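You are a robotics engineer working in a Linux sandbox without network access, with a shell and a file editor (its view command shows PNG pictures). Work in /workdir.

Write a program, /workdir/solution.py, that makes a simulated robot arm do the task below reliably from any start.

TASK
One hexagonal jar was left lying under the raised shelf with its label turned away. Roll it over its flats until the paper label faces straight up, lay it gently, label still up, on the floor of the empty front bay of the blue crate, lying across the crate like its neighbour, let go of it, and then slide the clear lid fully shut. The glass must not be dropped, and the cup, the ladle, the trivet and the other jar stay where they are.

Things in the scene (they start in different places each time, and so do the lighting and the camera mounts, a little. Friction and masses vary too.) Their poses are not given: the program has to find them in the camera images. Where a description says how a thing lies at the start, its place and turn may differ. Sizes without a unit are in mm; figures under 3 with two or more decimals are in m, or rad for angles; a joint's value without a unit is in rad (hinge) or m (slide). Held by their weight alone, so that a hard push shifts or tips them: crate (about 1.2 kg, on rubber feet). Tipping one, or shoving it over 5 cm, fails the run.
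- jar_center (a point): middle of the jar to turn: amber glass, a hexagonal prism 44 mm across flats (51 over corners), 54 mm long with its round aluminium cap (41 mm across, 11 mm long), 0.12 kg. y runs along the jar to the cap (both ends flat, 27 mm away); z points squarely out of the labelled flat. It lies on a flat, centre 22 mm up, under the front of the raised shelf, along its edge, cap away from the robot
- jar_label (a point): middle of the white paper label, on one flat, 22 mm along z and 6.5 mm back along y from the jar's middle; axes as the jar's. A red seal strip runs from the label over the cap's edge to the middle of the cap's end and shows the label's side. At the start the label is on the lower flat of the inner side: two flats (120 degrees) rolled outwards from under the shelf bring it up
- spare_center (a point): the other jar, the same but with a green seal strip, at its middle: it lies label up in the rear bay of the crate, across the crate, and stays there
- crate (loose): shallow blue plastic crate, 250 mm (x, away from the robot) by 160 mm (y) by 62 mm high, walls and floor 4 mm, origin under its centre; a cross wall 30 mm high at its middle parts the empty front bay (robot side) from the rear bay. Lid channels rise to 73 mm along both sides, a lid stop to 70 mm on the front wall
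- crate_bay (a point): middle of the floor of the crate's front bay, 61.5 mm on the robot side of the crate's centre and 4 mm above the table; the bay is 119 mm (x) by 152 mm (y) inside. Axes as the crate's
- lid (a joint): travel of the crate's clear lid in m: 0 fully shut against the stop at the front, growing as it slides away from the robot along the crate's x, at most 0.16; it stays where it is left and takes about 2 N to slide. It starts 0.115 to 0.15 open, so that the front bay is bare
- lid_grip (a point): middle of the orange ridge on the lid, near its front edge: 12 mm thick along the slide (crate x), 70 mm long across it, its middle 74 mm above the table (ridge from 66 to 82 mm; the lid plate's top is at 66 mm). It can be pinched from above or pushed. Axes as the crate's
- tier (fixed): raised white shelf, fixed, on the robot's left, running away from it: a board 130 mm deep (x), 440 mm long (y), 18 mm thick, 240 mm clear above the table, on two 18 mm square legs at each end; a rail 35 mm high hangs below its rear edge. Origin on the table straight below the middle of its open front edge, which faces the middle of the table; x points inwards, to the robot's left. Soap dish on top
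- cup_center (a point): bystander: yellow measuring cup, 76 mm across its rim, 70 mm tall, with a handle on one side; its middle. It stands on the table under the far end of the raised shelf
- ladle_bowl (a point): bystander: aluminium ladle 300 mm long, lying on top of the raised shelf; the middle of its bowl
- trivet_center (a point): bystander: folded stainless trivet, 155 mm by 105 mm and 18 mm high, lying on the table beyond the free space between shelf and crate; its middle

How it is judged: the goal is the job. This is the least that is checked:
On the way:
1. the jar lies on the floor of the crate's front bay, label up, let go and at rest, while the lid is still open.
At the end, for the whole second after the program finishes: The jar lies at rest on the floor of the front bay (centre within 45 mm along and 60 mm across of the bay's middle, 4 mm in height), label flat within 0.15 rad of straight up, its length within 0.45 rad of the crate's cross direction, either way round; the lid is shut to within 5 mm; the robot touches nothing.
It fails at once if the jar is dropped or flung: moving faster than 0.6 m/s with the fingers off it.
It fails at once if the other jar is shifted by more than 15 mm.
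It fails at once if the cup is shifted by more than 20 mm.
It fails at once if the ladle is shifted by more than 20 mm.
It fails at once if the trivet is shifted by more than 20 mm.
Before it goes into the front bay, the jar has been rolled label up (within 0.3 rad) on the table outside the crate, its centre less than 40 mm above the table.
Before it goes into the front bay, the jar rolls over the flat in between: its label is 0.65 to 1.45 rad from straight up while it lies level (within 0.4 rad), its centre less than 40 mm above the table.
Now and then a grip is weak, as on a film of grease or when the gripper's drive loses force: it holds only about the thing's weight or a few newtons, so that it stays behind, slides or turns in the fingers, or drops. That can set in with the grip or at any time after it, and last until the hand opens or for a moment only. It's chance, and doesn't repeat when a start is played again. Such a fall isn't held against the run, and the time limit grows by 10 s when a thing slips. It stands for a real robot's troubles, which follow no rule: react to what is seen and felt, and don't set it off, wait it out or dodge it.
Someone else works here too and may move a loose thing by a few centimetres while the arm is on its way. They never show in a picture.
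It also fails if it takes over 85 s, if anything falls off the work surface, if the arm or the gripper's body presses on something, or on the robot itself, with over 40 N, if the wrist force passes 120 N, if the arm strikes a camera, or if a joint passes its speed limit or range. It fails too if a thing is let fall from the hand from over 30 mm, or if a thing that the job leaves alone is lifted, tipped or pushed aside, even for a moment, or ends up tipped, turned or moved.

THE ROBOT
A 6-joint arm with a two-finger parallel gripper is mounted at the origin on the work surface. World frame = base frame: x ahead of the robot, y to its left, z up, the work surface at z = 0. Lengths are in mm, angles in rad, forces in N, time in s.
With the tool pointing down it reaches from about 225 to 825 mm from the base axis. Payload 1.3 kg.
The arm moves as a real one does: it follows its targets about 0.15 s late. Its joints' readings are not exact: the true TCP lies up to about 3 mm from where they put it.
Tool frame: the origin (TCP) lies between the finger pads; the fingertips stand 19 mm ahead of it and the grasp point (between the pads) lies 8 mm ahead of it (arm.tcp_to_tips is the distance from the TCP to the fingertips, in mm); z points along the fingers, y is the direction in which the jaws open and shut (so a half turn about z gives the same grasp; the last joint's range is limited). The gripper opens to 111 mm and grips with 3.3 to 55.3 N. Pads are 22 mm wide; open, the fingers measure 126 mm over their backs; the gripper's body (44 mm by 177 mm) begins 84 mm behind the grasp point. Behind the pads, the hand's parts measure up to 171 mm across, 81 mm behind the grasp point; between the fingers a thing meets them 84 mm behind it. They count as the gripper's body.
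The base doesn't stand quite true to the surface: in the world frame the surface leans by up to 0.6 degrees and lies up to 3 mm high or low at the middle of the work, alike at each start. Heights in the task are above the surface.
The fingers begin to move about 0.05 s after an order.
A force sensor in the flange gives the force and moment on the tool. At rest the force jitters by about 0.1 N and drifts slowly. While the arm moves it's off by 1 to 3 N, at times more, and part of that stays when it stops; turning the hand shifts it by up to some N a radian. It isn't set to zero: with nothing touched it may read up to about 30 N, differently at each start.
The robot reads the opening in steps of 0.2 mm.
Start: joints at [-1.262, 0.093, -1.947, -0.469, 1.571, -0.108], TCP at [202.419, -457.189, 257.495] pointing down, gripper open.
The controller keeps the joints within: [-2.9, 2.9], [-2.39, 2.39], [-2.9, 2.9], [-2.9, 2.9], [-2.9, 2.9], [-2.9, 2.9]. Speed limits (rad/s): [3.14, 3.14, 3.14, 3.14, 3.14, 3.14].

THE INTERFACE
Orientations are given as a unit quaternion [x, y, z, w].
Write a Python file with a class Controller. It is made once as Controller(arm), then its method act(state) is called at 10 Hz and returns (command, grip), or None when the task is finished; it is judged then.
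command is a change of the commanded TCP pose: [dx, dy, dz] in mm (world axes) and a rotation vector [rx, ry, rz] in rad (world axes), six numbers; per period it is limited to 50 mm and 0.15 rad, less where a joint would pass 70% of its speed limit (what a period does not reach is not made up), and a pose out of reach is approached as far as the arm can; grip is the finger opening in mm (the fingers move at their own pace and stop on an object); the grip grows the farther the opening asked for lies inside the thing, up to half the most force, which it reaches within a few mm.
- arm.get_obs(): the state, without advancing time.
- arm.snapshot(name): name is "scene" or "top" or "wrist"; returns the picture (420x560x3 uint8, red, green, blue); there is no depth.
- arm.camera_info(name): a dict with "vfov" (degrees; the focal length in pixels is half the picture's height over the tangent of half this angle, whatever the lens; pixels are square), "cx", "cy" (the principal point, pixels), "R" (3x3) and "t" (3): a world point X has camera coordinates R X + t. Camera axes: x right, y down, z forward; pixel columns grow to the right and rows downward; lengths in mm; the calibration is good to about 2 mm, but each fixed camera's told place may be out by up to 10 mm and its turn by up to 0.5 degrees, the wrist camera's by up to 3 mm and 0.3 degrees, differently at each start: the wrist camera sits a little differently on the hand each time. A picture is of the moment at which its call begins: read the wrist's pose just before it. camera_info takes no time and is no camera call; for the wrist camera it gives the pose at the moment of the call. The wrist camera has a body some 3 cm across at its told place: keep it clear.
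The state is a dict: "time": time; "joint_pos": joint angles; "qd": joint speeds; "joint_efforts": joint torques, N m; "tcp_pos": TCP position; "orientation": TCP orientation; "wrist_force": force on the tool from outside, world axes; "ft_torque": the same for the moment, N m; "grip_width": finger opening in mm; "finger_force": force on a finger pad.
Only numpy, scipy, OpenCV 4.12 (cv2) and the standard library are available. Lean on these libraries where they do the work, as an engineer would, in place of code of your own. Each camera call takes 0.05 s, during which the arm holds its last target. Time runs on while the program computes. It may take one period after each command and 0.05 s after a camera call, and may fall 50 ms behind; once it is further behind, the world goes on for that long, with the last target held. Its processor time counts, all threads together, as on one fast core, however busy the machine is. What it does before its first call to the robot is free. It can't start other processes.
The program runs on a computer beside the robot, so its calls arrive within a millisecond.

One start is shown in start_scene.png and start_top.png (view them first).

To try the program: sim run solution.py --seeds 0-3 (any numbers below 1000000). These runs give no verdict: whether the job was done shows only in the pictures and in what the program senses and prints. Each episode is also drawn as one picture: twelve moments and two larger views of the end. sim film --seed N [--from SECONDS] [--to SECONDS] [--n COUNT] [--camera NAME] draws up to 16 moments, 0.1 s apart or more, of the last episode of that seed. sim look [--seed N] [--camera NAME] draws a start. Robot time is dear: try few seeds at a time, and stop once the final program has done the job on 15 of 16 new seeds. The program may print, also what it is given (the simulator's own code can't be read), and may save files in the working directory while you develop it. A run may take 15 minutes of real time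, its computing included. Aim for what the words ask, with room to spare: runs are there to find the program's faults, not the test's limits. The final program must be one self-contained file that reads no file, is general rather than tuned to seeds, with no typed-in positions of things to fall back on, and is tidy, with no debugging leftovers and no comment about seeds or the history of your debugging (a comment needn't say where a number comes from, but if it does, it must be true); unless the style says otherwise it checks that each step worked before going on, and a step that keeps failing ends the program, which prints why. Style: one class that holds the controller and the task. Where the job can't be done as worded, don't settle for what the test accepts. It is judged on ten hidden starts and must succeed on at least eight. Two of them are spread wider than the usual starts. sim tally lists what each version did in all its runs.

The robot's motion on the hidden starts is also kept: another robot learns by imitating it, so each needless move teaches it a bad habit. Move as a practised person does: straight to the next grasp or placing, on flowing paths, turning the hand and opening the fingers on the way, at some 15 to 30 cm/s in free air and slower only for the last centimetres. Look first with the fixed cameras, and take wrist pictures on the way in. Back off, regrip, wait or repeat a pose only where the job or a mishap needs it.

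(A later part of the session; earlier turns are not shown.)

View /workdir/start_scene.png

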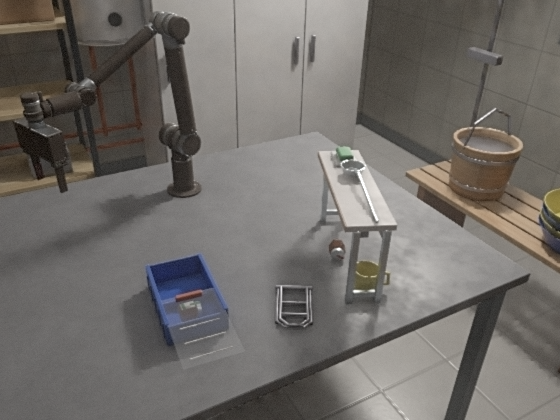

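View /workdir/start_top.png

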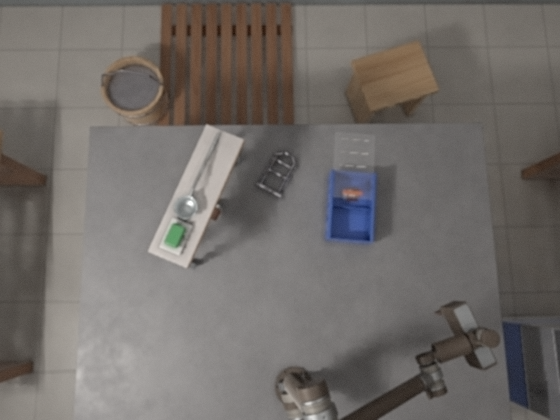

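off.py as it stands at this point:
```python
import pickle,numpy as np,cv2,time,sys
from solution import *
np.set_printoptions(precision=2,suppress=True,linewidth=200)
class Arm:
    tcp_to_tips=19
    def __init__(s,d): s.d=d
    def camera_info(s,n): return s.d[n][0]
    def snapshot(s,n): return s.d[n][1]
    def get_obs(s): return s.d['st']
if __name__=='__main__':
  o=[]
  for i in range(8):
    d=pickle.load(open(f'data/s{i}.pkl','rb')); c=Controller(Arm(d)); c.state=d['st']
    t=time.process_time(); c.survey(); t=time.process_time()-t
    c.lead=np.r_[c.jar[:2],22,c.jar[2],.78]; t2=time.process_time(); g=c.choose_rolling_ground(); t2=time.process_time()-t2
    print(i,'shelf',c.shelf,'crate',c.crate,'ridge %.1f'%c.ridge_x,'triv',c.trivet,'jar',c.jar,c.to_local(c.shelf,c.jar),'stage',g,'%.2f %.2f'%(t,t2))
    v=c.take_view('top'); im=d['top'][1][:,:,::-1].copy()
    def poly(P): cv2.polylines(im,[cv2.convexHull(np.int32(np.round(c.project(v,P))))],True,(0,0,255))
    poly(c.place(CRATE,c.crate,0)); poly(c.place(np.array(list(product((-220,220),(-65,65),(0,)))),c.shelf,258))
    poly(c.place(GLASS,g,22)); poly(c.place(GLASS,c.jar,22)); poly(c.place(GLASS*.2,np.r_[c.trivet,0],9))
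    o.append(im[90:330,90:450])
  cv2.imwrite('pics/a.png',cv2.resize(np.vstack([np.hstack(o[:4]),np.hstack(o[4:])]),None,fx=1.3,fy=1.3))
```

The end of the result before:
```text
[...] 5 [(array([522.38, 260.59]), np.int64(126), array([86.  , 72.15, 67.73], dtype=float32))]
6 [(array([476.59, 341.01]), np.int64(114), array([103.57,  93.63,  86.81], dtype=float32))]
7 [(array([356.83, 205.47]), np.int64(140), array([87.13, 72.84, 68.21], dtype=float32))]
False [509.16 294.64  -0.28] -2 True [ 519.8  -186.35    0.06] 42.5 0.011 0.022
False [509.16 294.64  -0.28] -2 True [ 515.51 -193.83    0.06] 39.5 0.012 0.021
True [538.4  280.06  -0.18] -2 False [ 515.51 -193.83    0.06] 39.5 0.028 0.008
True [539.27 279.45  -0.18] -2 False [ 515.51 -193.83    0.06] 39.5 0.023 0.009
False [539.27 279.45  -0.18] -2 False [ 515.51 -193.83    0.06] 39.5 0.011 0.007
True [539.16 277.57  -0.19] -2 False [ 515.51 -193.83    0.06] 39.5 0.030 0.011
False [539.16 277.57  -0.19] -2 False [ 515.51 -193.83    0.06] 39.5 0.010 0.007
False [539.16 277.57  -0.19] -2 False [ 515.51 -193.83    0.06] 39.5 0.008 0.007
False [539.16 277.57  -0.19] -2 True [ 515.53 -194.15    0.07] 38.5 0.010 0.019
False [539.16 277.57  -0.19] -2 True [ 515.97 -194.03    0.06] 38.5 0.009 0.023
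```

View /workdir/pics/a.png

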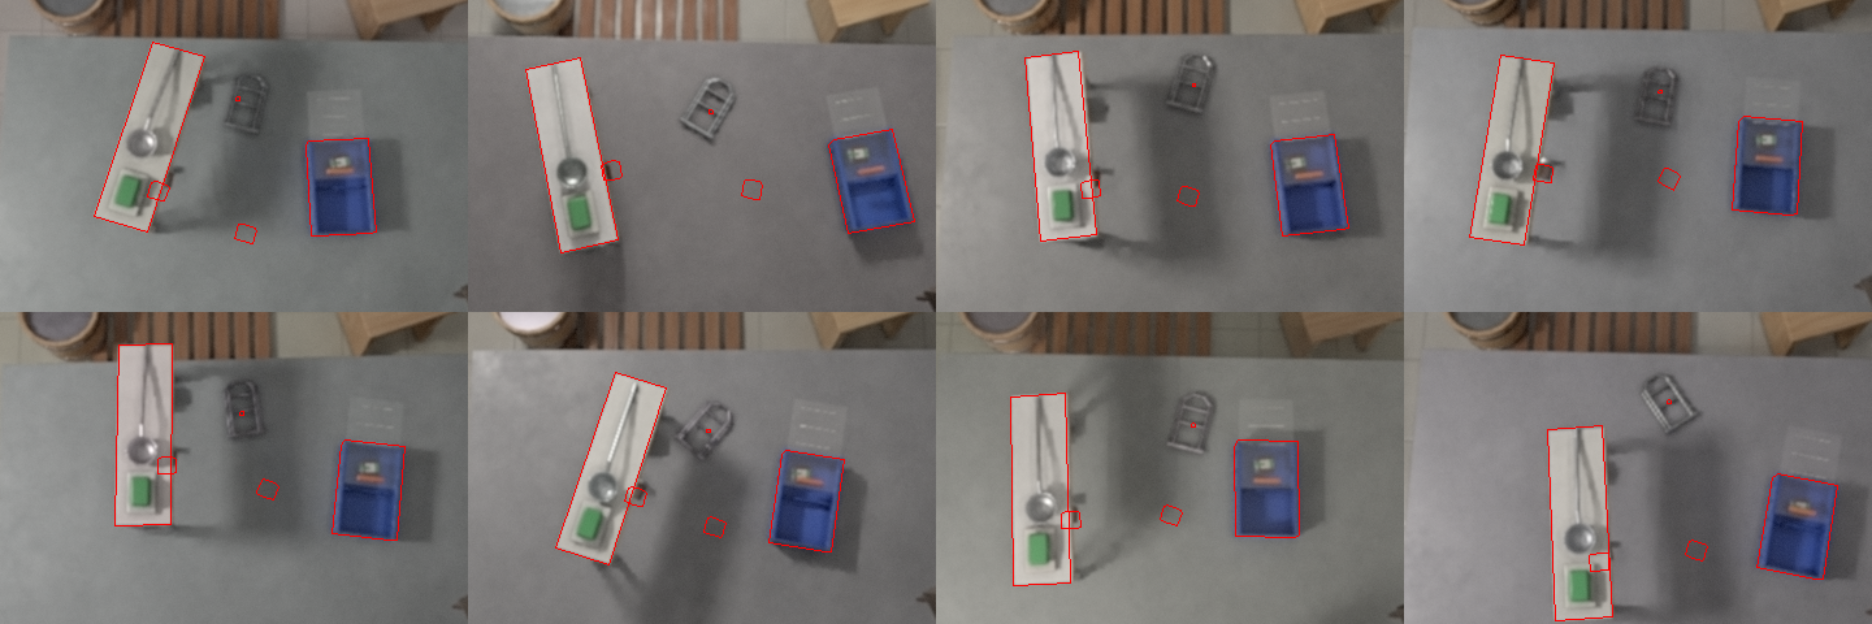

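```bash
cd /workdir; sed -i 's/areas > 700/areas > 550/' solution.py; cat > tail.py <<'E'


import pickle as _pk, os as _os
np.set_printoptions(precision=2,suppress=True,linewidth=200)
_Base=Controller
class Controller(_Base):
    def __init__(s,arm):
        super().__init__(arm); s.log=[]; s.pics=[]; s.phase=''
        s.tag=None
    def act(s,st):
        try: r=super().act(st)
        except Exception:
            import traceback; print(traceback.format_exc()); r=None
        g=s.steps; names=[]
        while g is not None and hasattr(g,'gi_code'): names.append(g.gi_code.co_name); g=g.gi_yieldfrom
        s.log.append(dict(st=st,lead=s.lead.copy(),pose=s.hand_pose(),grip=s.grip,ph='/'.join(names[1:])))
        if r is None or (st['time']>80 and s.tick%10==0):
            _pk.dump((s.log,s.pics),open(f'data/run_{s.tag}.pkl','wb'))
        return r
    def take_view(s,cam):
        class A:
            def camera_info(_,n): _.i=arm.camera_info(n); return _.i
            def get_obs(_): _.s=arm.get_obs(); return _.s
            def snapshot(_,n): _.im=arm.snapshot(n); return _.im
        arm=s.arm; s.arm=a=A()
        v=super().take_view(cam); s.arm=arm
        if s.tag is None: s.tag=int(abs(a.i['t'][0]*1000)); print('tag',s.tag)
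        s.pics.append(dict(cam=cam,info=a.i,st=a.s,im=a.im,pre=dict(jar=None if s.jar is None else s.jar.copy(),label=s.label,jar_seen=s.jar_seen,crate=s.crate,shelf=s.shelf,trivet=s.trivet,ridge_x=s.ridge_x))); return v
    def look_at_jar(s,*a,**k):
        r=super().look_at_jar(*a,**k); s.pics[-1].update(kind='jar',ok=r,jar=s.jar.copy(),label=s.label); return r
    def look_at_crate(s,*a,**k):
        r=super().look_at_crate(*a,**k); s.pics[-1].update(kind='crate',ok=r,crate=s.crate.copy(),ridge=s.ridge_x); return r
    def label_is_up_in_hand(s):
        r=super().label_is_up_in_hand(); s.pics[-1].update(kind='hand',ok=r); return r
    def plan_grasp(s):
        r=super().plan_grasp(); s.say(f'plan {r[0]} {np.array(r[1:])} jar {s.jar} label {s.label}'); return r
E
cat > mk.sh <<'E'
cat solution.py tail.py $1 > dev.py
E
cat > show.py <<'E'
from off import *
import glob,os
tag=sys.argv[1]; mode=sys.argv[2]; t0=float(sys.argv[3]) if len(sys.argv)>3 else 0; t1=float(sys.argv[4]) if len(sys.argv)>4 else 999
log,pics=pickle.load(open(f'data/run_{tag}.pkl','rb'))
if 'l' in mode:
    f0=log[0]['st']['wrist_force']
    for l in log:
        s=l['st']
        if t0<=s['time']<=t1: print('%5.2f'%s['time'],l['ph'][-34:].ljust(34),' '.join('%.0f'%x for x in l['pose'][:3]),'%.2f %.2f |'%tuple(l['pose'][3:]),' '.join('%.1f'%x for x in (l['lead']-l['pose'])[:3]),'| F',' '.join('%.1f'%x for x in s['wrist_force']-f0),'| w %.1f f %.1f'%(s['grip_width'],s['finger_force']))
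if 'p' in mode:
    o=[]
    for p in pics:
        if not(t0<=p['st']['time']<=t1) or 'kind' not in p: continue
        c=Controller(Arm({p['cam']:(p['info'],p['im']),'st':p['st']})); c.__dict__.update(p['pre']); v=c.take_view(p['cam']); im=p['im'][:,:,::-1].copy()
        im[cv2.morphologyEx(np.uint8(v['hidden']),cv2.MORPH_GRADIENT,np.ones((2,2)))>0]=(255,255,0)
        def poly(P,col=(0,255,0)): cv2.polylines(im,[cv2.convexHull(np.int32(np.round(c.project(v,P))))],True,col)
        txt='%.1f %s %s'%(p['st']['time'],p['kind'],p['ok'])
        if p['kind']=='jar':
            h=c.jar_height(p['jar']); poly(c.place(GLASS,p['jar'],h)); poly(c.place(CAP,p['jar'],h),(0,255,255)); txt+=' L%s'%p['label']; print(txt,p['jar'])
        if p['kind']=='crate': poly(c.place(CRATE,p['crate'],0)); print(txt,p['crate'],p['ridge'])
        cv2.putText(im,txt,(5,25),0,.8,(0,0,255),2); o.append(im)
    while len(o)%5: o.append(o[0]*0)
    m=np.vstack([np.hstack(o[i:i+5]) for i in range(0,len(o),5)]); cv2.imwrite('pics/a.png',cv2.resize(m,None,fx=.7,fy=.7,interpolation=cv2.INTER_AREA))
E
sh mk.sh; sim run dev.py --seeds 0; python3 show.py 59579 lp
```

View /workdir/pics/a.png

```text
seed 0: ran (15.24 s, 0.24 s of it while the program computed)
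  peaks (forces smoothed over 0.04 s; joint_speed as a share of its limit): {'wrist_N': 10.77, 'joint_speed': 0.37}
  printed:
    tag 59579
      0.0 s  plan shift [-0.28  0.78 84.  ] jar [508.62 294.82  -0.28] label -2
      7.5 s  plan roll [-0.3  -0.45 84.  ] jar [399.8  57.   -0.3] label -2
     13.8 s  Stopping: the jar cannot be found lying on the table or in the front bay.
seed 0 drawn, picture: /workdir/pics/film_10_0.png
1 run
 0.00 stow_jar/take_jar/approach/move    201 -455 238 -2.73 -0.02 | 12.9 22.0 2.9 | F 0.0 0.0 0.0 | w 111.2 f 0.0
 0.44 stow_jar/take_jar/approach/move    201 -456 238 -2.73 -0.02 | 24.3 46.1 -2.3 | F -0.6 -0.4 -0.2 | w 107.7 f 0.0
 0.54 stow_jar/take_jar/approach/move    201 -457 241 -2.72 -0.01 | 35.4 70.9 -10.1 | F -1.2 -1.2 -0.8 | w 93.9 f 0.0
 0.64 stow_jar/take_jar/approach/move    207 -448 241 -2.68 0.01 | 41.4 85.7 -15.5 | F -0.7 0.6 0.4 | w 85.2 f 0.0
 0.74 stow_jar/take_jar/approach/move    214 -431 238 -2.62 0.03 | 45.6 93.4 -17.4 | F -3.4 -1.2 -0.5 | w 84.1 f 0.0
 0.84 stow_jar/take_jar/approach/move    225 -410 234 -2.53 0.06 | 46.1 96.1 -18.4 | F -1.8 -1.3 -0.9 | w 83.9 f 0.0
 0.94 stow_jar/take_jar/approach/move    236 -387 230 -2.44 0.08 | 46.1 96.8 -18.8 | F -2.7 -1.5 -1.4 | w 83.9 f 0.0
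 1.04 stow_jar/take_jar/approach/move    248 -364 225 -2.35 0.11 | 45.9 97.1 -19.1 | F -3.0 0.6 -0.4 | w 83.9 f 0.0
 1.14 stow_jar/take_jar/approach/move    259 -340 220 -2.26 0.14 | 45.8 97.3 -19.1 | F -3.1 0.2 -1.0 | w 83.9 f 0.0
 1.24 stow_jar/take_jar/approach/move    271 -316 216 -2.17 0.17 | 45.6 97.4 -19.3 | F -5.1 0.5 -1.2 | w 83.9 f 0.0
 1.34 stow_jar/take_jar/approach/move    283 -293 211 -2.07 0.20 | 45.4 97.5 -19.3 | F -5.1 -0.6 -2.8 | w 83.9 f 0.0
 1.44 stow_jar/take_jar/approach/move    294 -269 206 -1.98 0.23 | 45.2 97.7 -19.3 | F -4.4 -2.4 -1.6 | w 83.9 f 0.0
 1.54 stow_jar/take_jar/approach/move    306 -245 201 -1.89 0.26 | 45.0 97.8 -19.3 | F -5.9 -0.7 -2.1 | w 83.9 f 0.0
 1.64 stow_jar/take_jar/approach/move    317 -221 197 -1.79 0.29 | 44.9 97.9 -19.8 | F -4.8 -1.7 -0.5 | w 83.9 f 0.0
 1.74 stow_jar/take_jar/approach/move    330 -198 194 -1.70 0.33 | 44.2 98.2 -21.9 | F -5.1 -1.8 -1.9 | w 83.9 f 0.0
 1.84 stow_jar/take_jar/approach/move    341 -174 189 -1.60 0.36 | 44.1 98.3 -22.0 | F -6.7 -2.8 -2.7 | w 83.9 f 0.0
 1.94 stow_jar/take_jar/approach/move    353 -151 184 -1.51 0.39 | 43.8 98.5 -22.0 | F -5.5 -3.1 -2.9 | w 83.9 f 0.0
 2.04 stow_jar/take_jar/approach/move    365 -127 179 -1.42 0.42 | 40.5 99.4 -24.8 | F -5.9 -3.3 -3.1 | w 83.9 f 0.0
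 2.14 stow_jar/take_jar/approach/move    376 -103 174 -1.32 0.45 | 37.2 100.4 -27.6 | F -8.1 -3.2 -2.7 | w 83.9 f 0.0
 2.24 stow_jar/take_jar/approach/move    388 -79 169 -1.23 0.48 | 34.3 101.2 -30.0 | F -6.8 -5.4 -2.4 | w 83.9 f 0.0
 2.34 stow_jar/take_jar/approach/move    398 -55 163 -1.14 0.51 | 36.6 99.6 -31.7 | F -6.7 -4.3 -3.4 | w 83.9 f 0.0
 2.49 stow_jar/take_jar/approach/move    410 -23 154 -1.01 0.54 | 37.8 89.5 -30.6 | F -8.1 -6.2 -3.4 | w 83.9 f 0.0
 2.59 stow_jar/take_jar/approach/move    415 -2 145 -0.93 0.56 | 45.7 91.4 -29.7 | F -9.3 -6.5 -3.8 | w 83.9 f 0.0
 2.69 stow_jar/take_jar/approach/move    425 20 138 -0.84 0.59 | 49.3 91.4 -30.2 | F -8.6 -7.1 -3.6 | w 83.9 f 0.0
 2.84 stow_jar/take_jar/approach/move    439 50 128 -0.71 0.63 | 48.4 83.8 -28.6 | F -8.2 -7.8 -3.8 | w 83.9 f 0.0
 2.94 stow_jar/take_jar/approach/move    450 67 122 -0.61 0.65 | 50.7 88.2 -30.3 | F -6.3 -7.3 -3.4 | w 83.9 f 0.0
 3.04 stow_jar/take_jar/approach/move    463 86 115 -0.51 0.68 | 41.0 79.2 -30.0 | F -7.2 -8.7 -2.3 | w 83.9 f 0.0
 3.19 stow_jar/take_jar/approach/move    479 116 105 -0.36 0.72 | 28.6 59.4 -28.1 | F -7.0 -9.6 -3.0 | w 83.9 f 0.0
 3.29 stow_jar/take_jar/approach/move    488 132 99 -0.28 0.74 | 22.1 53.2 -29.0 | F -6.1 -9.7 -4.3 | w 83.9 f 0.0
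 3.39 stow_jar/take_jar/approach/move    497 148 92 -0.22 0.75 | 16.3 47.8 -29.7 | F -7.0 -9.9 -3.8 | w 83.9 f 0.0
 3.54 stow_jar/take_jar/approach/move    504 167 82 -0.17 0.77 | 13.1 38.3 -27.8 | F -5.5 -9.7 -5.0 | w 83.9 f 0.0
 3.64 stow_jar/take_jar/approach/move    507 177 75 -0.16 0.77 | 13.7 38.7 -28.5 | F -6.5 -9.9 -5.3 | w 83.9 f 0.0
 3.74 stow_jar/take_jar/approach/move    510 186 68 -0.16 0.77 | 14.0 39.3 -28.8 | F -6.8 -9.7 -4.1 | w 83.9 f 0.0
 3.89 stow_jar/take_jar/approach/move    514 200 59 -0.15 0.78 | 14.0 35.6 -27.4 | F -5.8 -9.5 -4.2 | w 83.9 f 0.0
 3.99 stow_jar/take_jar/move             517 208 53 -0.16 0.78 | 13.6 38.6 -23.9 | F -6.6 -8.9 -2.9 | w 83.9 f 0.0
 4.14 stow_jar/take_jar/move             521 219 45 -0.16 0.78 | 12.7 37.7 -17.6 | F -6.3 -10.0 -3.9 | w 83.9 f 0.0
 4.24 stow_jar/take_jar/move             525 227 39 -0.17 0.78 | 12.3 41.2 -14.6 | F -5.9 -10.6 -3.3 | w 83.9 f 0.0
 4.34 stow_jar/take_jar/move             529 234 34 -0.18 0.78 | 11.5 44.2 -11.8 | F -7.0 -10.1 -5.1 | w 83.9 f 0.0
 4.44 stow_jar/take_jar/settle           533 243 30 -0.18 0.78 | 7.4 35.6 -7.7 | F -5.6 -11.0 -4.3 | w 83.9 f 0.0
 4.59 stow_jar/take_jar/settle           535 261 26 -0.17 0.78 | 5.6 18.0 -4.4 | F -6.0 -9.7 -4.6 | w 83.9 f 0.0
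 4.69 stow_jar/take_jar/settle           536 271 25 -0.17 0.78 | 4.8 7.7 -2.6 | F -6.3 -9.6 -3.7 | w 83.9 f 0.0
 4.79 stow_jar/take_jar/settle           538 276 23 -0.17 0.78 | 2.6 2.8 -1.0 | F -6.6 -9.7 -4.7 | w 83.9 f 0.0
 4.89 stow_jar/take_jar/wait_for_fingers 539 279 22 -0.17 0.78 | 1.4 -0.1 -0.4 | F -6.1 -9.1 -4.4 | w 83.9 f 0.0
 4.99 stow_jar/take_jar/wait_for_fingers 540 279 22 -0.17 0.78 | 0.6 -0.3 -0.1 | F -6.2 -9.7 -4.4 | w 80.5 f 0.0
 5.09 stow_jar/take_jar/wait_for_fingers 540 279 22 -0.17 0.78 | 0.3 -0.3 -0.0 | F -6.4 -9.5 -4.4 | w 66.8 f 0.0
 5.19 stow_jar/take_jar/wait_for_fingers 540 279 22 -0.18 0.78 | 0.2 -0.3 -0.0 | F -7.1 -10.5 -3.8 | w 54.0 f 27.6
 5.29 stow_jar/shift_to_free_ground/move 540 279 22 -0.18 0.78 | -5.3 -19.5 5.9 | F -6.9 -10.0 -3.8 | w 54.0 f 27.6
 5.39 stow_jar/shift_to_free_ground/move 540 279 22 -0.18 0.78 | -10.9 -38.7 11.9 | F -6.9 -9.9 -3.9 | w 54.0 f 27.6
 5.49 stow_jar/shift_to_free_ground/move 540 278 22 -0.18 0.78 | -16.3 -57.2 17.9 | F -5.6 -8.9 -3.7 | w 54.0 f 27.6
 5.59 stow_jar/shift_to_free_ground/move 537 270 22 -0.17 0.78 | -29.5 -70.1 18.4 | F -6.8 -7.5 -4.0 | w 54.0 f 27.6
 5.69 stow_jar/shift_to_free_ground/move 533 255 24 -0.17 0.77 | -41.1 -75.7 16.6 | F -5.7 -8.9 -5.1 | w 54.0 f 27.6
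 5.79 stow_jar/shift_to_free_ground/move 528 238 30 -0.17 0.77 | -51.7 -78.7 11.5 | F -5.0 -9.7 -5.1 | w 54.0 f 27.6
 5.89 stow_jar/shift_to_free_ground/move 519 218 34 -0.18 0.77 | -58.7 -79.7 7.9 | F -5.2 -10.4 -4.7 | w 54.0 f 27.6
 5.99 stow_jar/shift_to_free_ground/move 506 198 36 -0.19 0.77 | -62.4 -79.9 6.0 | F -4.4 -8.1 -5.0 | w 54.0 f 27.6
 6.09 stow_jar/shift_to_free_ground/move 491 177 37 -0.20 0.77 | -63.3 -79.9 5.9 | F -5.1 -8.4 -6.2 | w 54.0 f 27.6
 6.19 stow_jar/shift_to_free_ground/move 476 156 38 -0.21 0.77 | -63.6 -79.8 5.6 | F -6.1 -10.3 -5.1 | w 54.0 f 27.6
 6.29 stow_jar/shift_to_free_ground/move 460 135 39 -0.22 0.77 | -64.3 -79.7 4.7 | F -6.8 -9.7 -4.3 | w 54.0 f 27.6
 6.39 shift_to_free_ground/set_down/move 444 115 40 -0.24 0.77 | -48.3 -58.9 -3.4 | F -6.0 -9.4 -6.1 | w 54.0 f 27.6
 6.49 shift_to_free_ground/set_down/move 429 94 41 -0.25 0.77 | -32.8 -38.2 -11.6 | F -7.5 -8.8 -6.4 | w 54.0 f 27.6
 6.59 shift_to_free_ground/set_down/move 416 74 41 -0.27 0.77 | -19.5 -18.0 -14.4 | F -6.8 -9.5 -5.7 | w 54.0 f 27.6
 6.69 shift_to_free_ground/set_down/move 406 61 39 -0.28 0.78 | -9.7 -5.6 -15.3 | F -4.8 -7.8 -4.5 | w 54.0 f 27.6
 6.79 shift_to_free_ground/set_down/move 401 55 36 -0.28 0.78 | -4.9 1.0 -15.8 | F -6.6 -8.9 -4.4 | w 54.0 f 27.6
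 6.89 shift_to_free_ground/set_down/move 398 53 32 -0.28 0.78 | -2.1 2.4 -13.8 | F -6.4 -9.1 -4.2 | w 54.0 f 27.6
 6.99 shift_to_free_ground/set_down/move 397 54 27 -0.28 0.78 | -1.2 1.9 -12.5 | F -6.2 -8.9 -5.6 | w 54.0 f 27.6
 7.09 ift_to_free_ground/set_down/settle 397 54 24 -0.28 0.78 | -0.8 1.5 -9.0 | F -6.8 -8.2 -4.8 | w 54.0 f 27.6
 7.19 stow_jar/let_go/wait_for_fingers   398 55 23 -0.29 0.79 | 0.0 0.0 0.0 | F -6.9 -8.9 0.6 | w 54.0 f 27.6
 7.29 stow_jar/let_go/wait_for_fingers   396 55 19 -0.28 0.78 | 1.8 0.7 4.6 | F -7.2 -11.3 -8.4 | w 57.4 f 0.1
 7.39 stow_jar/let_go/wait_for_fingers   397 56 20 -0.28 0.78 | 0.9 -0.4 3.1 | F -5.4 -8.7 -3.4 | w 71.1 f 0.0
 7.49 stow_jar/take_jar/move             397 56 20 -0.29 0.79 | 1.5 -0.6 2.6 | F -5.5 -8.2 -3.0 | w 82.2 f 0.0
 7.64 stow_jar/take_jar/move             397 56 22 -0.29 0.79 | 1.3 -0.3 1.4 | F -5.7 -8.2 -4.7 | w 83.9 f 0.0
 7.74 stow_jar/take_jar/move             397 55 21 -0.29 0.77 | 1.9 1.1 1.6 | F -6.6 -8.6 -4.9 | w 83.9 f 0.0
 7.84 stow_jar/take_jar/move             397 55 22 -0.29 0.73 | 1.8 1.3 1.2 | F -6.1 -9.3 -3.6 | w 83.9 f 0.0
 7.94 stow_jar/take_jar/move             396 55 21 -0.29 0.65 | 3.1 0.7 1.6 | F -7.4 -9.8 -3.1 | w 83.9 f 0.0
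 8.04 stow_jar/take_jar/move             395 56 21 -0.29 0.55 | 3.7 0.2 1.8 | F -6.3 -9.3 -3.7 | w 83.9 f 0.0
 8.14 stow_jar/take_jar/move             396 56 21 -0.29 0.45 | 3.3 0.2 1.6 | F -7.5 -10.3 -2.5 | w 83.9 f 0.0
 8.24 stow_jar/take_jar/move             396 57 21 -0.29 0.33 | 3.5 0.1 1.8 | F -6.9 -10.7 -1.7 | w 83.9 f 0.0
 8.34 stow_jar/take_jar/move             396 57 20 -0.30 0.22 | 3.8 0.1 2.1 | F -7.3 -11.4 -0.5 | w 83.9 f 0.0
 8.44 stow_jar/take_jar/move             396 57 20 -0.30 0.11 | 4.0 0.1 2.3 | F -7.6 -11.2 -0.7 | w 83.9 f 0.0
 8.54 stow_jar/take_jar/move             396 57 19 -0.30 -0.00 | 4.2 0.2 2.6 | F -7.1 -10.4 -0.2 | w 83.9 f 0.0
 8.64 stow_jar/take_jar/settle           395 59 19 -0.30 -0.10 | 4.4 -1.9 3.1 | F -7.1 -12.5 1.0 | w 83.9 f 0.0
 8.79 stow_jar/take_jar/settle           395 64 19 -0.30 -0.24 | 5.1 -7.2 3.4 | F -6.9 -8.7 1.2 | w 83.9 f 0.0
 8.89 stow_jar/take_jar/settle           395 61 19 -0.30 -0.32 | 4.8 -4.1 2.9 | F -7.3 -11.5 1.5 | w 83.9 f 0.0
 8.99 stow_jar/take_jar/settle           396 62 21 -0.30 -0.38 | 3.9 -4.6 1.4 | F -7.0 -11.2 2.6 | w 83.9 f 0.0
 9.09 stow_jar/take_jar/settle           396 64 22 -0.30 -0.41 | 3.8 -6.9 0.4 | F -7.9 -9.4 2.0 | w 83.9 f 0.0
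 9.19 stow_jar/take_jar/settle           398 61 23 -0.30 -0.43 | 2.1 -3.8 -0.8 | F -6.6 -11.6 2.7 | w 83.9 f 0.0
 9.29 stow_jar/take_jar/wait_for_fingers 398 59 23 -0.30 -0.44 | 1.4 -2.5 -0.6 | F -6.4 -10.8 2.1 | w 83.9 f 0.0
 9.39 stow_jar/take_jar/wait_for_fingers 399 59 22 -0.30 -0.44 | 0.9 -1.8 -0.3 | F -7.1 -10.0 2.0 | w 80.5 f 0.0
 9.49 stow_jar/take_jar/wait_for_fingers 399 58 22 -0.30 -0.45 | 0.6 -1.5 -0.1 | F -7.1 -10.6 1.7 | w 66.8 f 0.0
 9.59 stow_jar/take_jar/wait_for_fingers 399 58 22 -0.30 -0.45 | 0.5 -1.3 0.1 | F -7.9 -10.3 3.7 | w 54.0 f 27.6
 9.69 stow_jar/roll                      399 58 22 -0.30 -0.45 | -0.2 -3.3 1.2 | F -7.3 -10.6 3.1 | w 54.0 f 27.6
 9.79 stow_jar/roll                      399 58 22 -0.30 -0.45 | -0.9 -5.5 2.1 | F -7.4 -10.5 3.0 | w 54.0 f 27.6
 9.89 stow_jar/roll                      401 58 22 -0.30 -0.43 | -3.4 -7.6 2.6 | F -7.9 -10.9 1.8 | w 54.0 f 27.6
 9.99 stow_jar/roll                      402 57 22 -0.29 -0.40 | -5.3 -8.7 2.9 | F -10.0 -8.3 9.3 | w 54.0 f 27.6
10.09 stow_jar/roll                      403 55 23 -0.29 -0.34 | -6.2 -9.2 3.4 | F -9.1 -8.4 12.2 | w 54.0 f 27.7
10.19 stow_jar/roll                      402 53 23 -0.30 -0.25 | -6.3 -9.6 3.5 | F -10.1 -8.4 11.6 | w 54.0 f 27.6
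10.29 stow_jar/roll                      401 51 24 -0.30 -0.16 | -6.4 -9.7 2.8 | F -8.5 -9.3 9.0 | w 54.0 f 27.6
10.39 stow_jar/roll                      400 48 24 -0.30 -0.07 | -5.4 -9.0 1.9 | F -6.8 -9.9 -1.9 | w 54.0 f 27.6
10.49 stow_jar/roll                      398 45 25 -0.30 0.03 | -4.9 -8.5 0.2 | F -6.7 -11.0 -1.7 | w 54.0 f 27.6
10.59 stow_jar/roll                      398 40 25 -0.30 0.11 | -4.7 -4.7 -0.8 | F -6.7 -11.3 -1.8 | w 54.0 f 27.6
10.69 stow_jar/roll                      397 37 25 -0.30 0.20 | -4.6 -3.8 -1.5 | F -5.9 -10.0 -1.9 | w 54.0 f 27.6
10.79 stow_jar/roll/settle               396 34 24 -0.30 0.30 | -3.6 -1.4 -0.7 | F -7.9 -11.4 -2.8 | w 54.0 f 27.6
10.89 stow_jar/roll/settle               395 32 23 -0.30 0.39 | -2.6 1.2 0.5 | F -6.0 -10.5 -3.6 | w 54.0 f 27.6
10.99 stow_jar/roll/settle               394 28 22 -0.30 0.47 | -1.9 5.0 1.6 | F -6.5 -9.4 -4.7 | w 54.0 f 27.6
11.09 stow_jar/roll/settle               394 26 21 -0.31 0.53 | -1.5 6.7 2.1 | F -6.8 -9.6 -4.6 | w 54.0 f 27.6
11.19 stow_jar/roll/settle               394 25 21 -0.31 0.56 | -1.4 7.5 2.2 | F -7.3 -9.5 -5.3 | w 54.0 f 27.6
11.29 stow_jar/roll/settle               393 28 22 -0.31 0.58 | -1.0 5.2 1.5 | F -7.6 -10.2 -5.2 | w 54.0 f 27.6
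11.39 stow_jar/roll/settle               393 29 23 -0.30 0.59 | -0.7 3.4 0.8 | F -6.6 -9.4 -4.5 | w 54.0 f 27.6
11.49 stow_jar/let_go/wait_for_fingers   393 30 23 -0.30 0.59 | -0.4 2.5 0.5 | F -6.8 -9.4 -5.5 | w 54.0 f 27.6
11.59 stow_jar/let_go/wait_for_fingers   393 31 24 -0.31 0.60 | -0.8 1.6 -0.3 | F -6.4 -9.0 -2.7 | w 57.4 f 0.0
11.69 stow_jar/let_go/wait_for_fingers   393 31 24 -0.31 0.60 | -0.7 1.6 -0.3 | F -6.6 -9.9 -2.9 | w 71.1 f 0.0
11.79 stow_jar/find_jar/rise/move        393 32 24 -0.30 0.60 | -0.5 1.2 24.4 | F -6.0 -9.6 -3.9 | w 82.2 f 0.0
11.94 stow_jar/find_jar/rise/move        392 32 24 -0.30 0.60 | -0.3 0.5 49.1 | F -5.5 -9.4 -3.8 | w 83.9 f 0.0
12.04 stow_jar/find_jar/rise/move        391 33 24 -0.30 0.60 | 1.5 -0.0 72.9 | F -7.3 -9.7 -5.0 | w 83.9 f 0.0
12.14 stow_jar/find_jar/rise/move        390 33 33 -0.30 0.60 | 2.6 -0.6 88.6 | F -6.1 -10.1 -5.1 | w 83.9 f 0.0
12.24 stow_jar/find_jar/move             388 34 49 -0.30 0.60 | 3.9 -1.8 77.8 | F -6.8 -8.6 -4.1 | w 83.9 f 0.0
12.34 stow_jar/find_jar/move             389 34 71 -0.30 0.60 | 3.3 -2.6 61.3 | F -6.6 -8.7 -3.1 | w 83.9 f 0.0
12.44 stow_jar/find_jar/move             389 34 92 -0.30 0.58 | 3.1 -3.0 45.4 | F -7.6 -8.7 -2.7 | w 83.9 f 0.0
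12.54 stow_jar/find_jar/move             389 34 108 -0.30 0.53 | 3.4 -3.4 34.0 | F -6.7 -9.4 -2.3 | w 83.9 f 0.0
12.64 stow_jar/find_jar/settle           389 34 119 -0.30 0.45 | 4.0 -3.3 23.3 | F -7.1 -9.5 -2.2 | w 83.9 f 0.0
12.74 stow_jar/find_jar/settle           388 33 125 -0.30 0.34 | 4.5 -3.1 16.7 | F -6.7 -10.1 -1.5 | w 83.9 f 0.0
12.84 stow_jar/find_jar/settle           388 33 130 -0.30 0.24 | 4.6 -3.1 11.8 | F -7.8 -10.5 -1.5 | w 83.9 f 0.0
12.94 stow_jar/find_jar/settle           388 36 134 -0.29 0.17 | 4.7 -6.0 8.2 | F -6.6 -10.7 -1.4 | w 83.9 f 0.0
13.04 stow_jar/find_jar/settle           388 35 136 -0.29 0.12 | 4.9 -5.2 6.4 | F -6.7 -11.6 -0.8 | w 83.9 f 0.0
13.14 stow_jar/find_jar/settle           389 35 137 -0.29 0.11 | 4.0 -4.4 4.8 | F -6.8 -11.1 -1.1 | w 83.9 f 0.0
13.24 stow_jar/find_jar/move             390 33 139 -0.30 0.10 | -20.5 11.3 2.9 | F -7.4 -11.1 -1.6 | w 83.9 f 0.0
13.44 stow_jar/find_jar/settle           391 32 141 -0.30 0.10 | -21.7 12.1 0.9 | F -8.4 -9.8 -1.2 | w 83.9 f 0.0
13.54 stow_jar/find_jar/settle           392 32 144 -0.30 0.10 | -22.1 12.3 -1.7 | F -6.4 -9.8 -1.5 | w 83.9 f 0.0
13.64 stow_jar/find_jar/settle           386 32 144 -0.31 0.10 | -16.8 11.9 -2.0 | F -7.3 -11.4 -1.7 | w 83.9 f 0.0
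13.74 stow_jar/find_jar/settle           378 37 143 -0.31 0.10 | -8.7 7.3 -1.0 | F -7.1 -11.3 -0.4 | w 83.9 f 0.0
13.84                                    373 43 143 -0.30 0.10 | -3.1 1.5 -0.6 | F -7.6 -11.6 -0.5 | w 83.9 f 0.0
2.3 jar True L-2 [535.84 281.92  -0.19]
2.7 jar True L-2 [536.95 280.33  -0.16]
3.0 jar True L-2 [538.3  279.24  -0.16]
3.4 jar True L-2 [539.51 279.06  -0.16]
3.7 jar True L-2 [540.22 278.81  -0.18]
4.0 jar True L-2 [540.34 278.6   -0.18]
4.4 jar True L-2 [540.34 278.6   -0.18]
7.5 jar True L-2 [399.8  57.   -0.3]
8.6 jar True L-2 [399.8  57.   -0.3]
11.8 jar False L-1 [392.56  30.27  -0.3 ]
13.2 jar False L-1 [392.56  30.27  -0.3 ]
13.8 jar False L-1 [369.66  44.29  -0.3 ]
```

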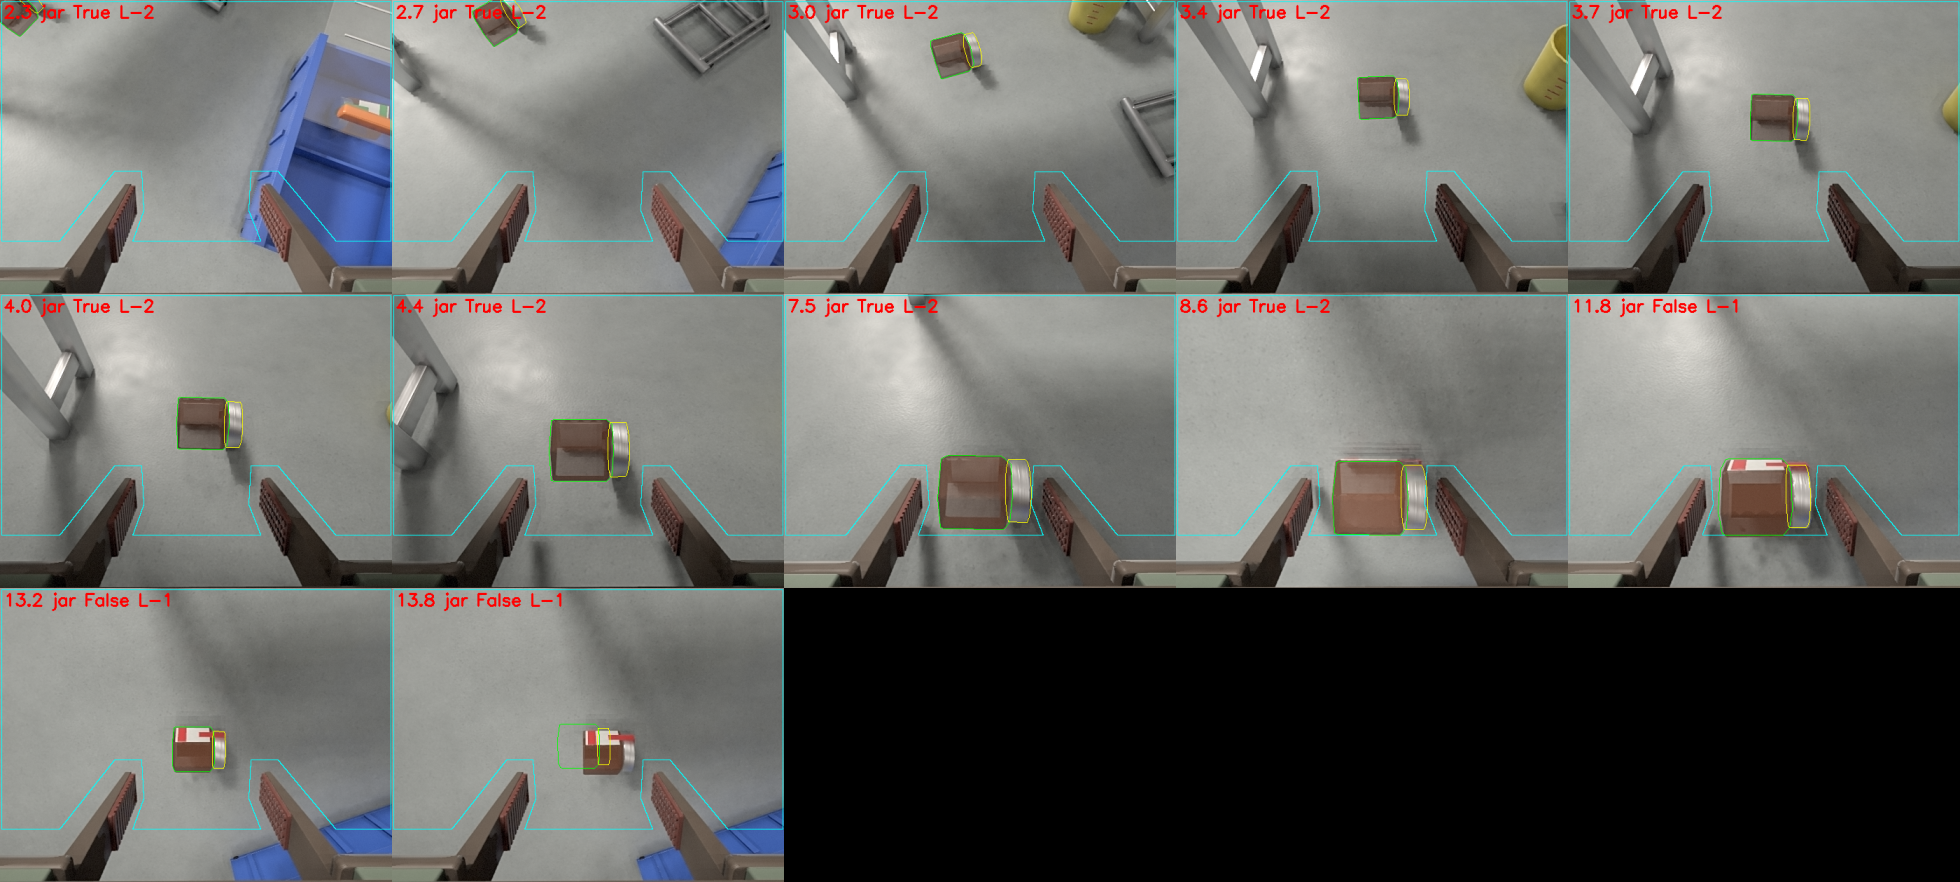

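```bash
cd /workdir; cat > zz.py <<'E'
from off import *
log,pics=pickle.load(open(f'data/run_{sys.argv[1]}.pkl','rb'))
o=[]
for t in map(float,sys.argv[2:]):
    p=min([p for p in pics if p['cam']=='wrist'],key=lambda p:abs(p['st']['time']-t))
    c=Controller(Arm({p['cam']:(p['info'],p['im']),'st':p['st']})); c.__dict__.update(p['pre']); v=c.take_view('wrist')
    j=p.get('jar',c.jar); u,w=np.clip(c.project(v,np.r_[j[:2],22]).astype(int),90,(470,330))
    sl=np.s_[w-90:w+90,u-90:u+90]
    a=p['im'][:,:,::-1].copy(); 
    m=np.zeros_like(a)
    for k,_ in c.amber_blobs(v,j[:2],300): m[k]=(0,120,0)
    m[v['seal']]=(0,0,255); m[v['hidden']]=(80,0,0)
    f=c.fit_outline
    def g(view,e,*A):
        r=f(view,e,*A); print(t,len(e),r); m[e[:,1].astype(int),e[:,0].astype(int)]=255; return r
    c.fit_outline=g; c.look_at_jar()
    col=lambda x,k,b:cv2.applyColorMap(np.clip(x*k+b,0,255).astype(np.uint8),cv2.COLORMAP_JET)
    o.append(np.vstack([cv2.resize(x[sl],None,fx=2,fy=2) for x in(a,col(c.chroma(v,0,1),500,50),col(c.chroma(v,1,2),500,128),m)]))
cv2.imwrite('pics/a.png',np.hstack(o))
E
python3 zz.py 59579 7.5 8.6 11.8 13.2 13.8
```

View /workdir/pics/a.png

```text
7.5 312 (array([399.8,  57. ,  -0.3]), np.float64(0.9698093122763054))
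8.6 216 (array([400.37,  60.42,  -0.32]), np.float64(4.288570670059079))
11.8 208 (array([393.97,  29.84,  -0.37]), np.float64(5.271635301761525))
13.2 197 (array([392.36,  29.21,  -0.35]), np.float64(3.216707976545908))
13.8 199 (array([392.91,  29.05,  -0.38]), np.float64(3.303793881453446))
```

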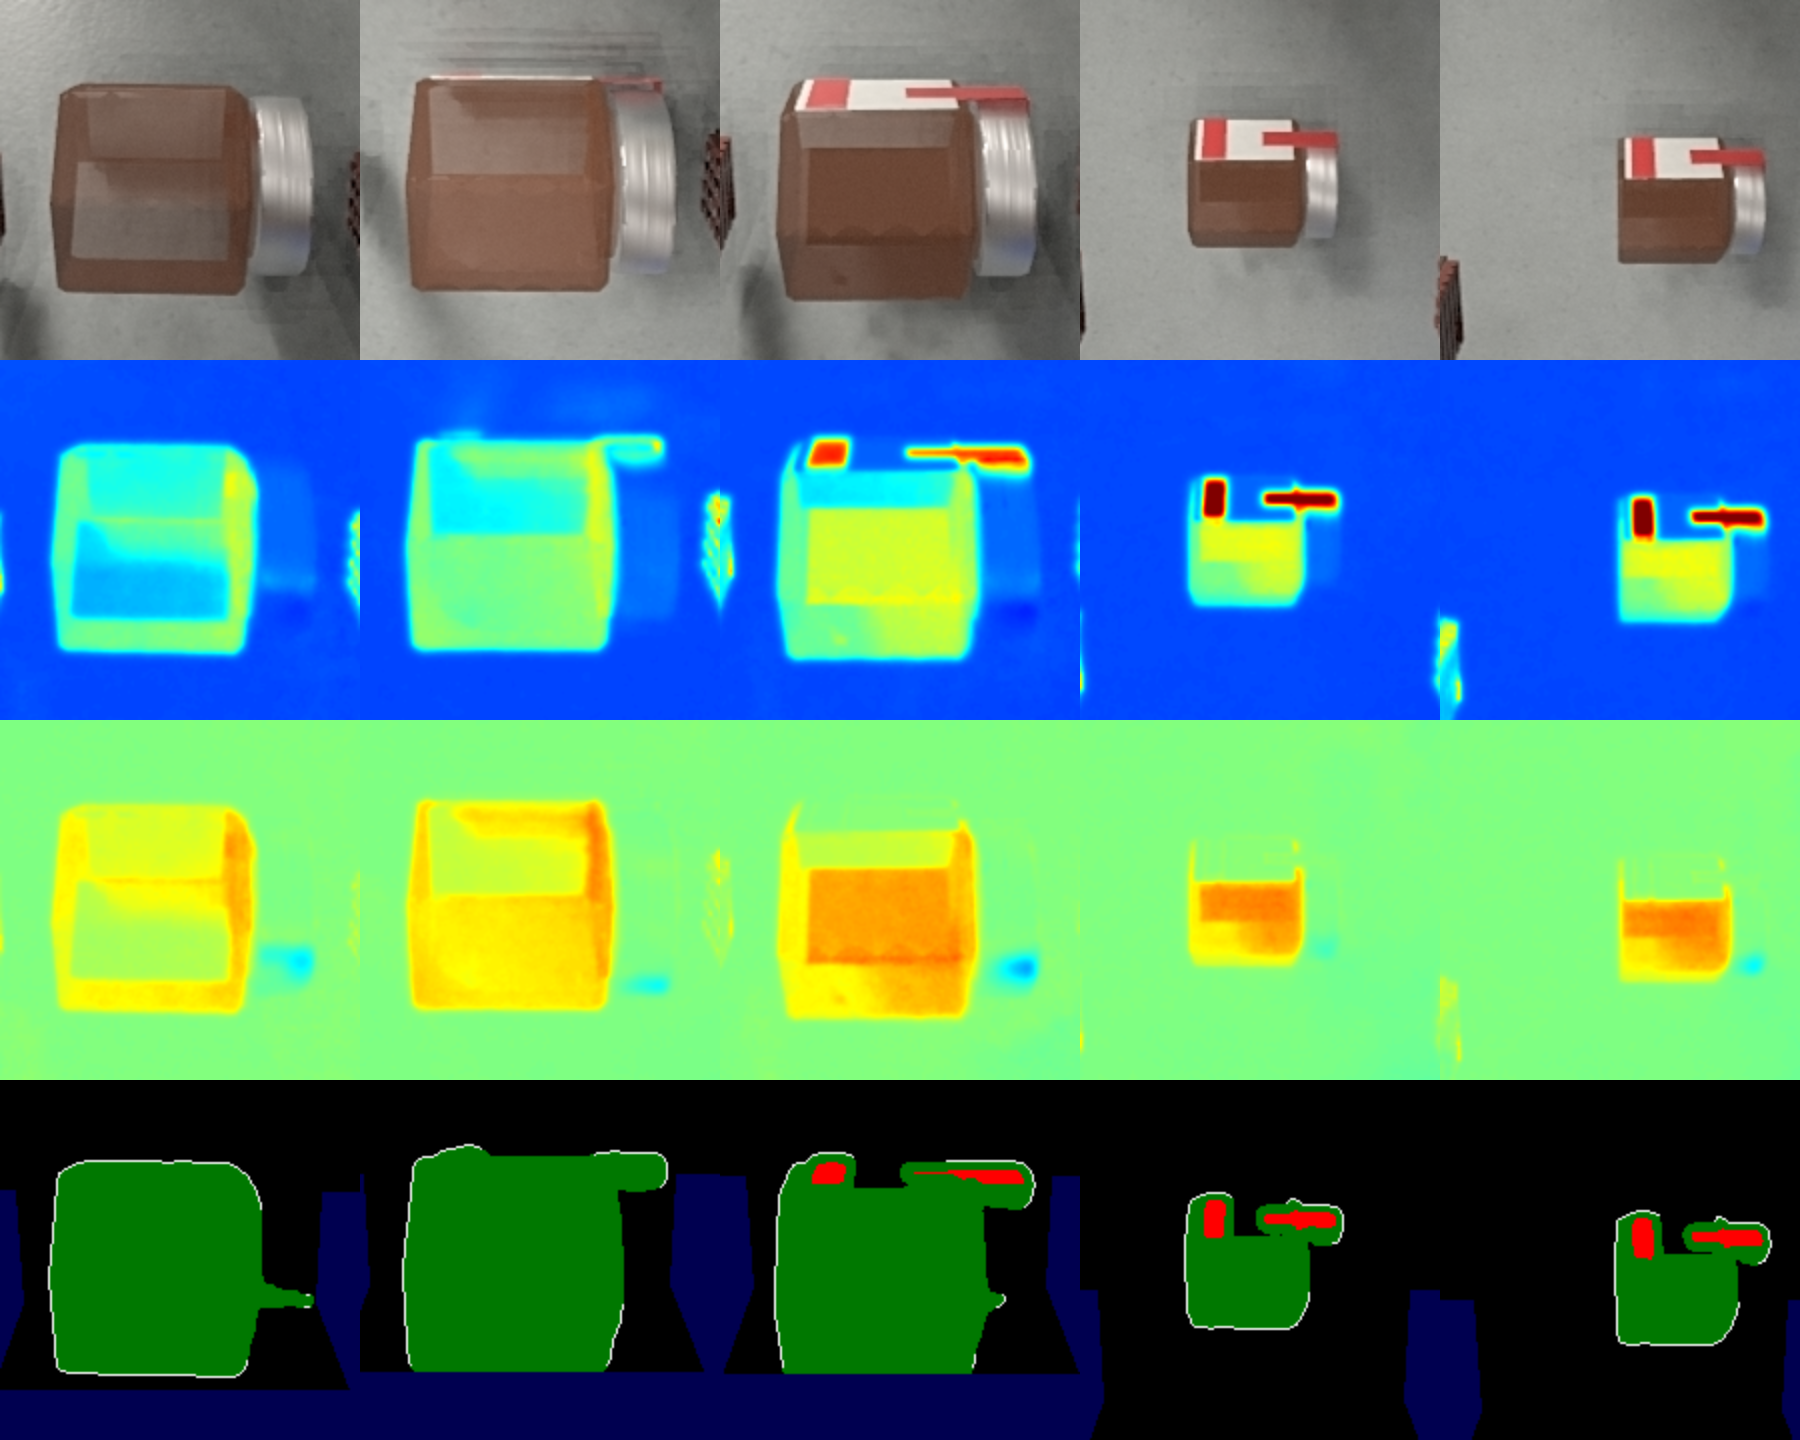

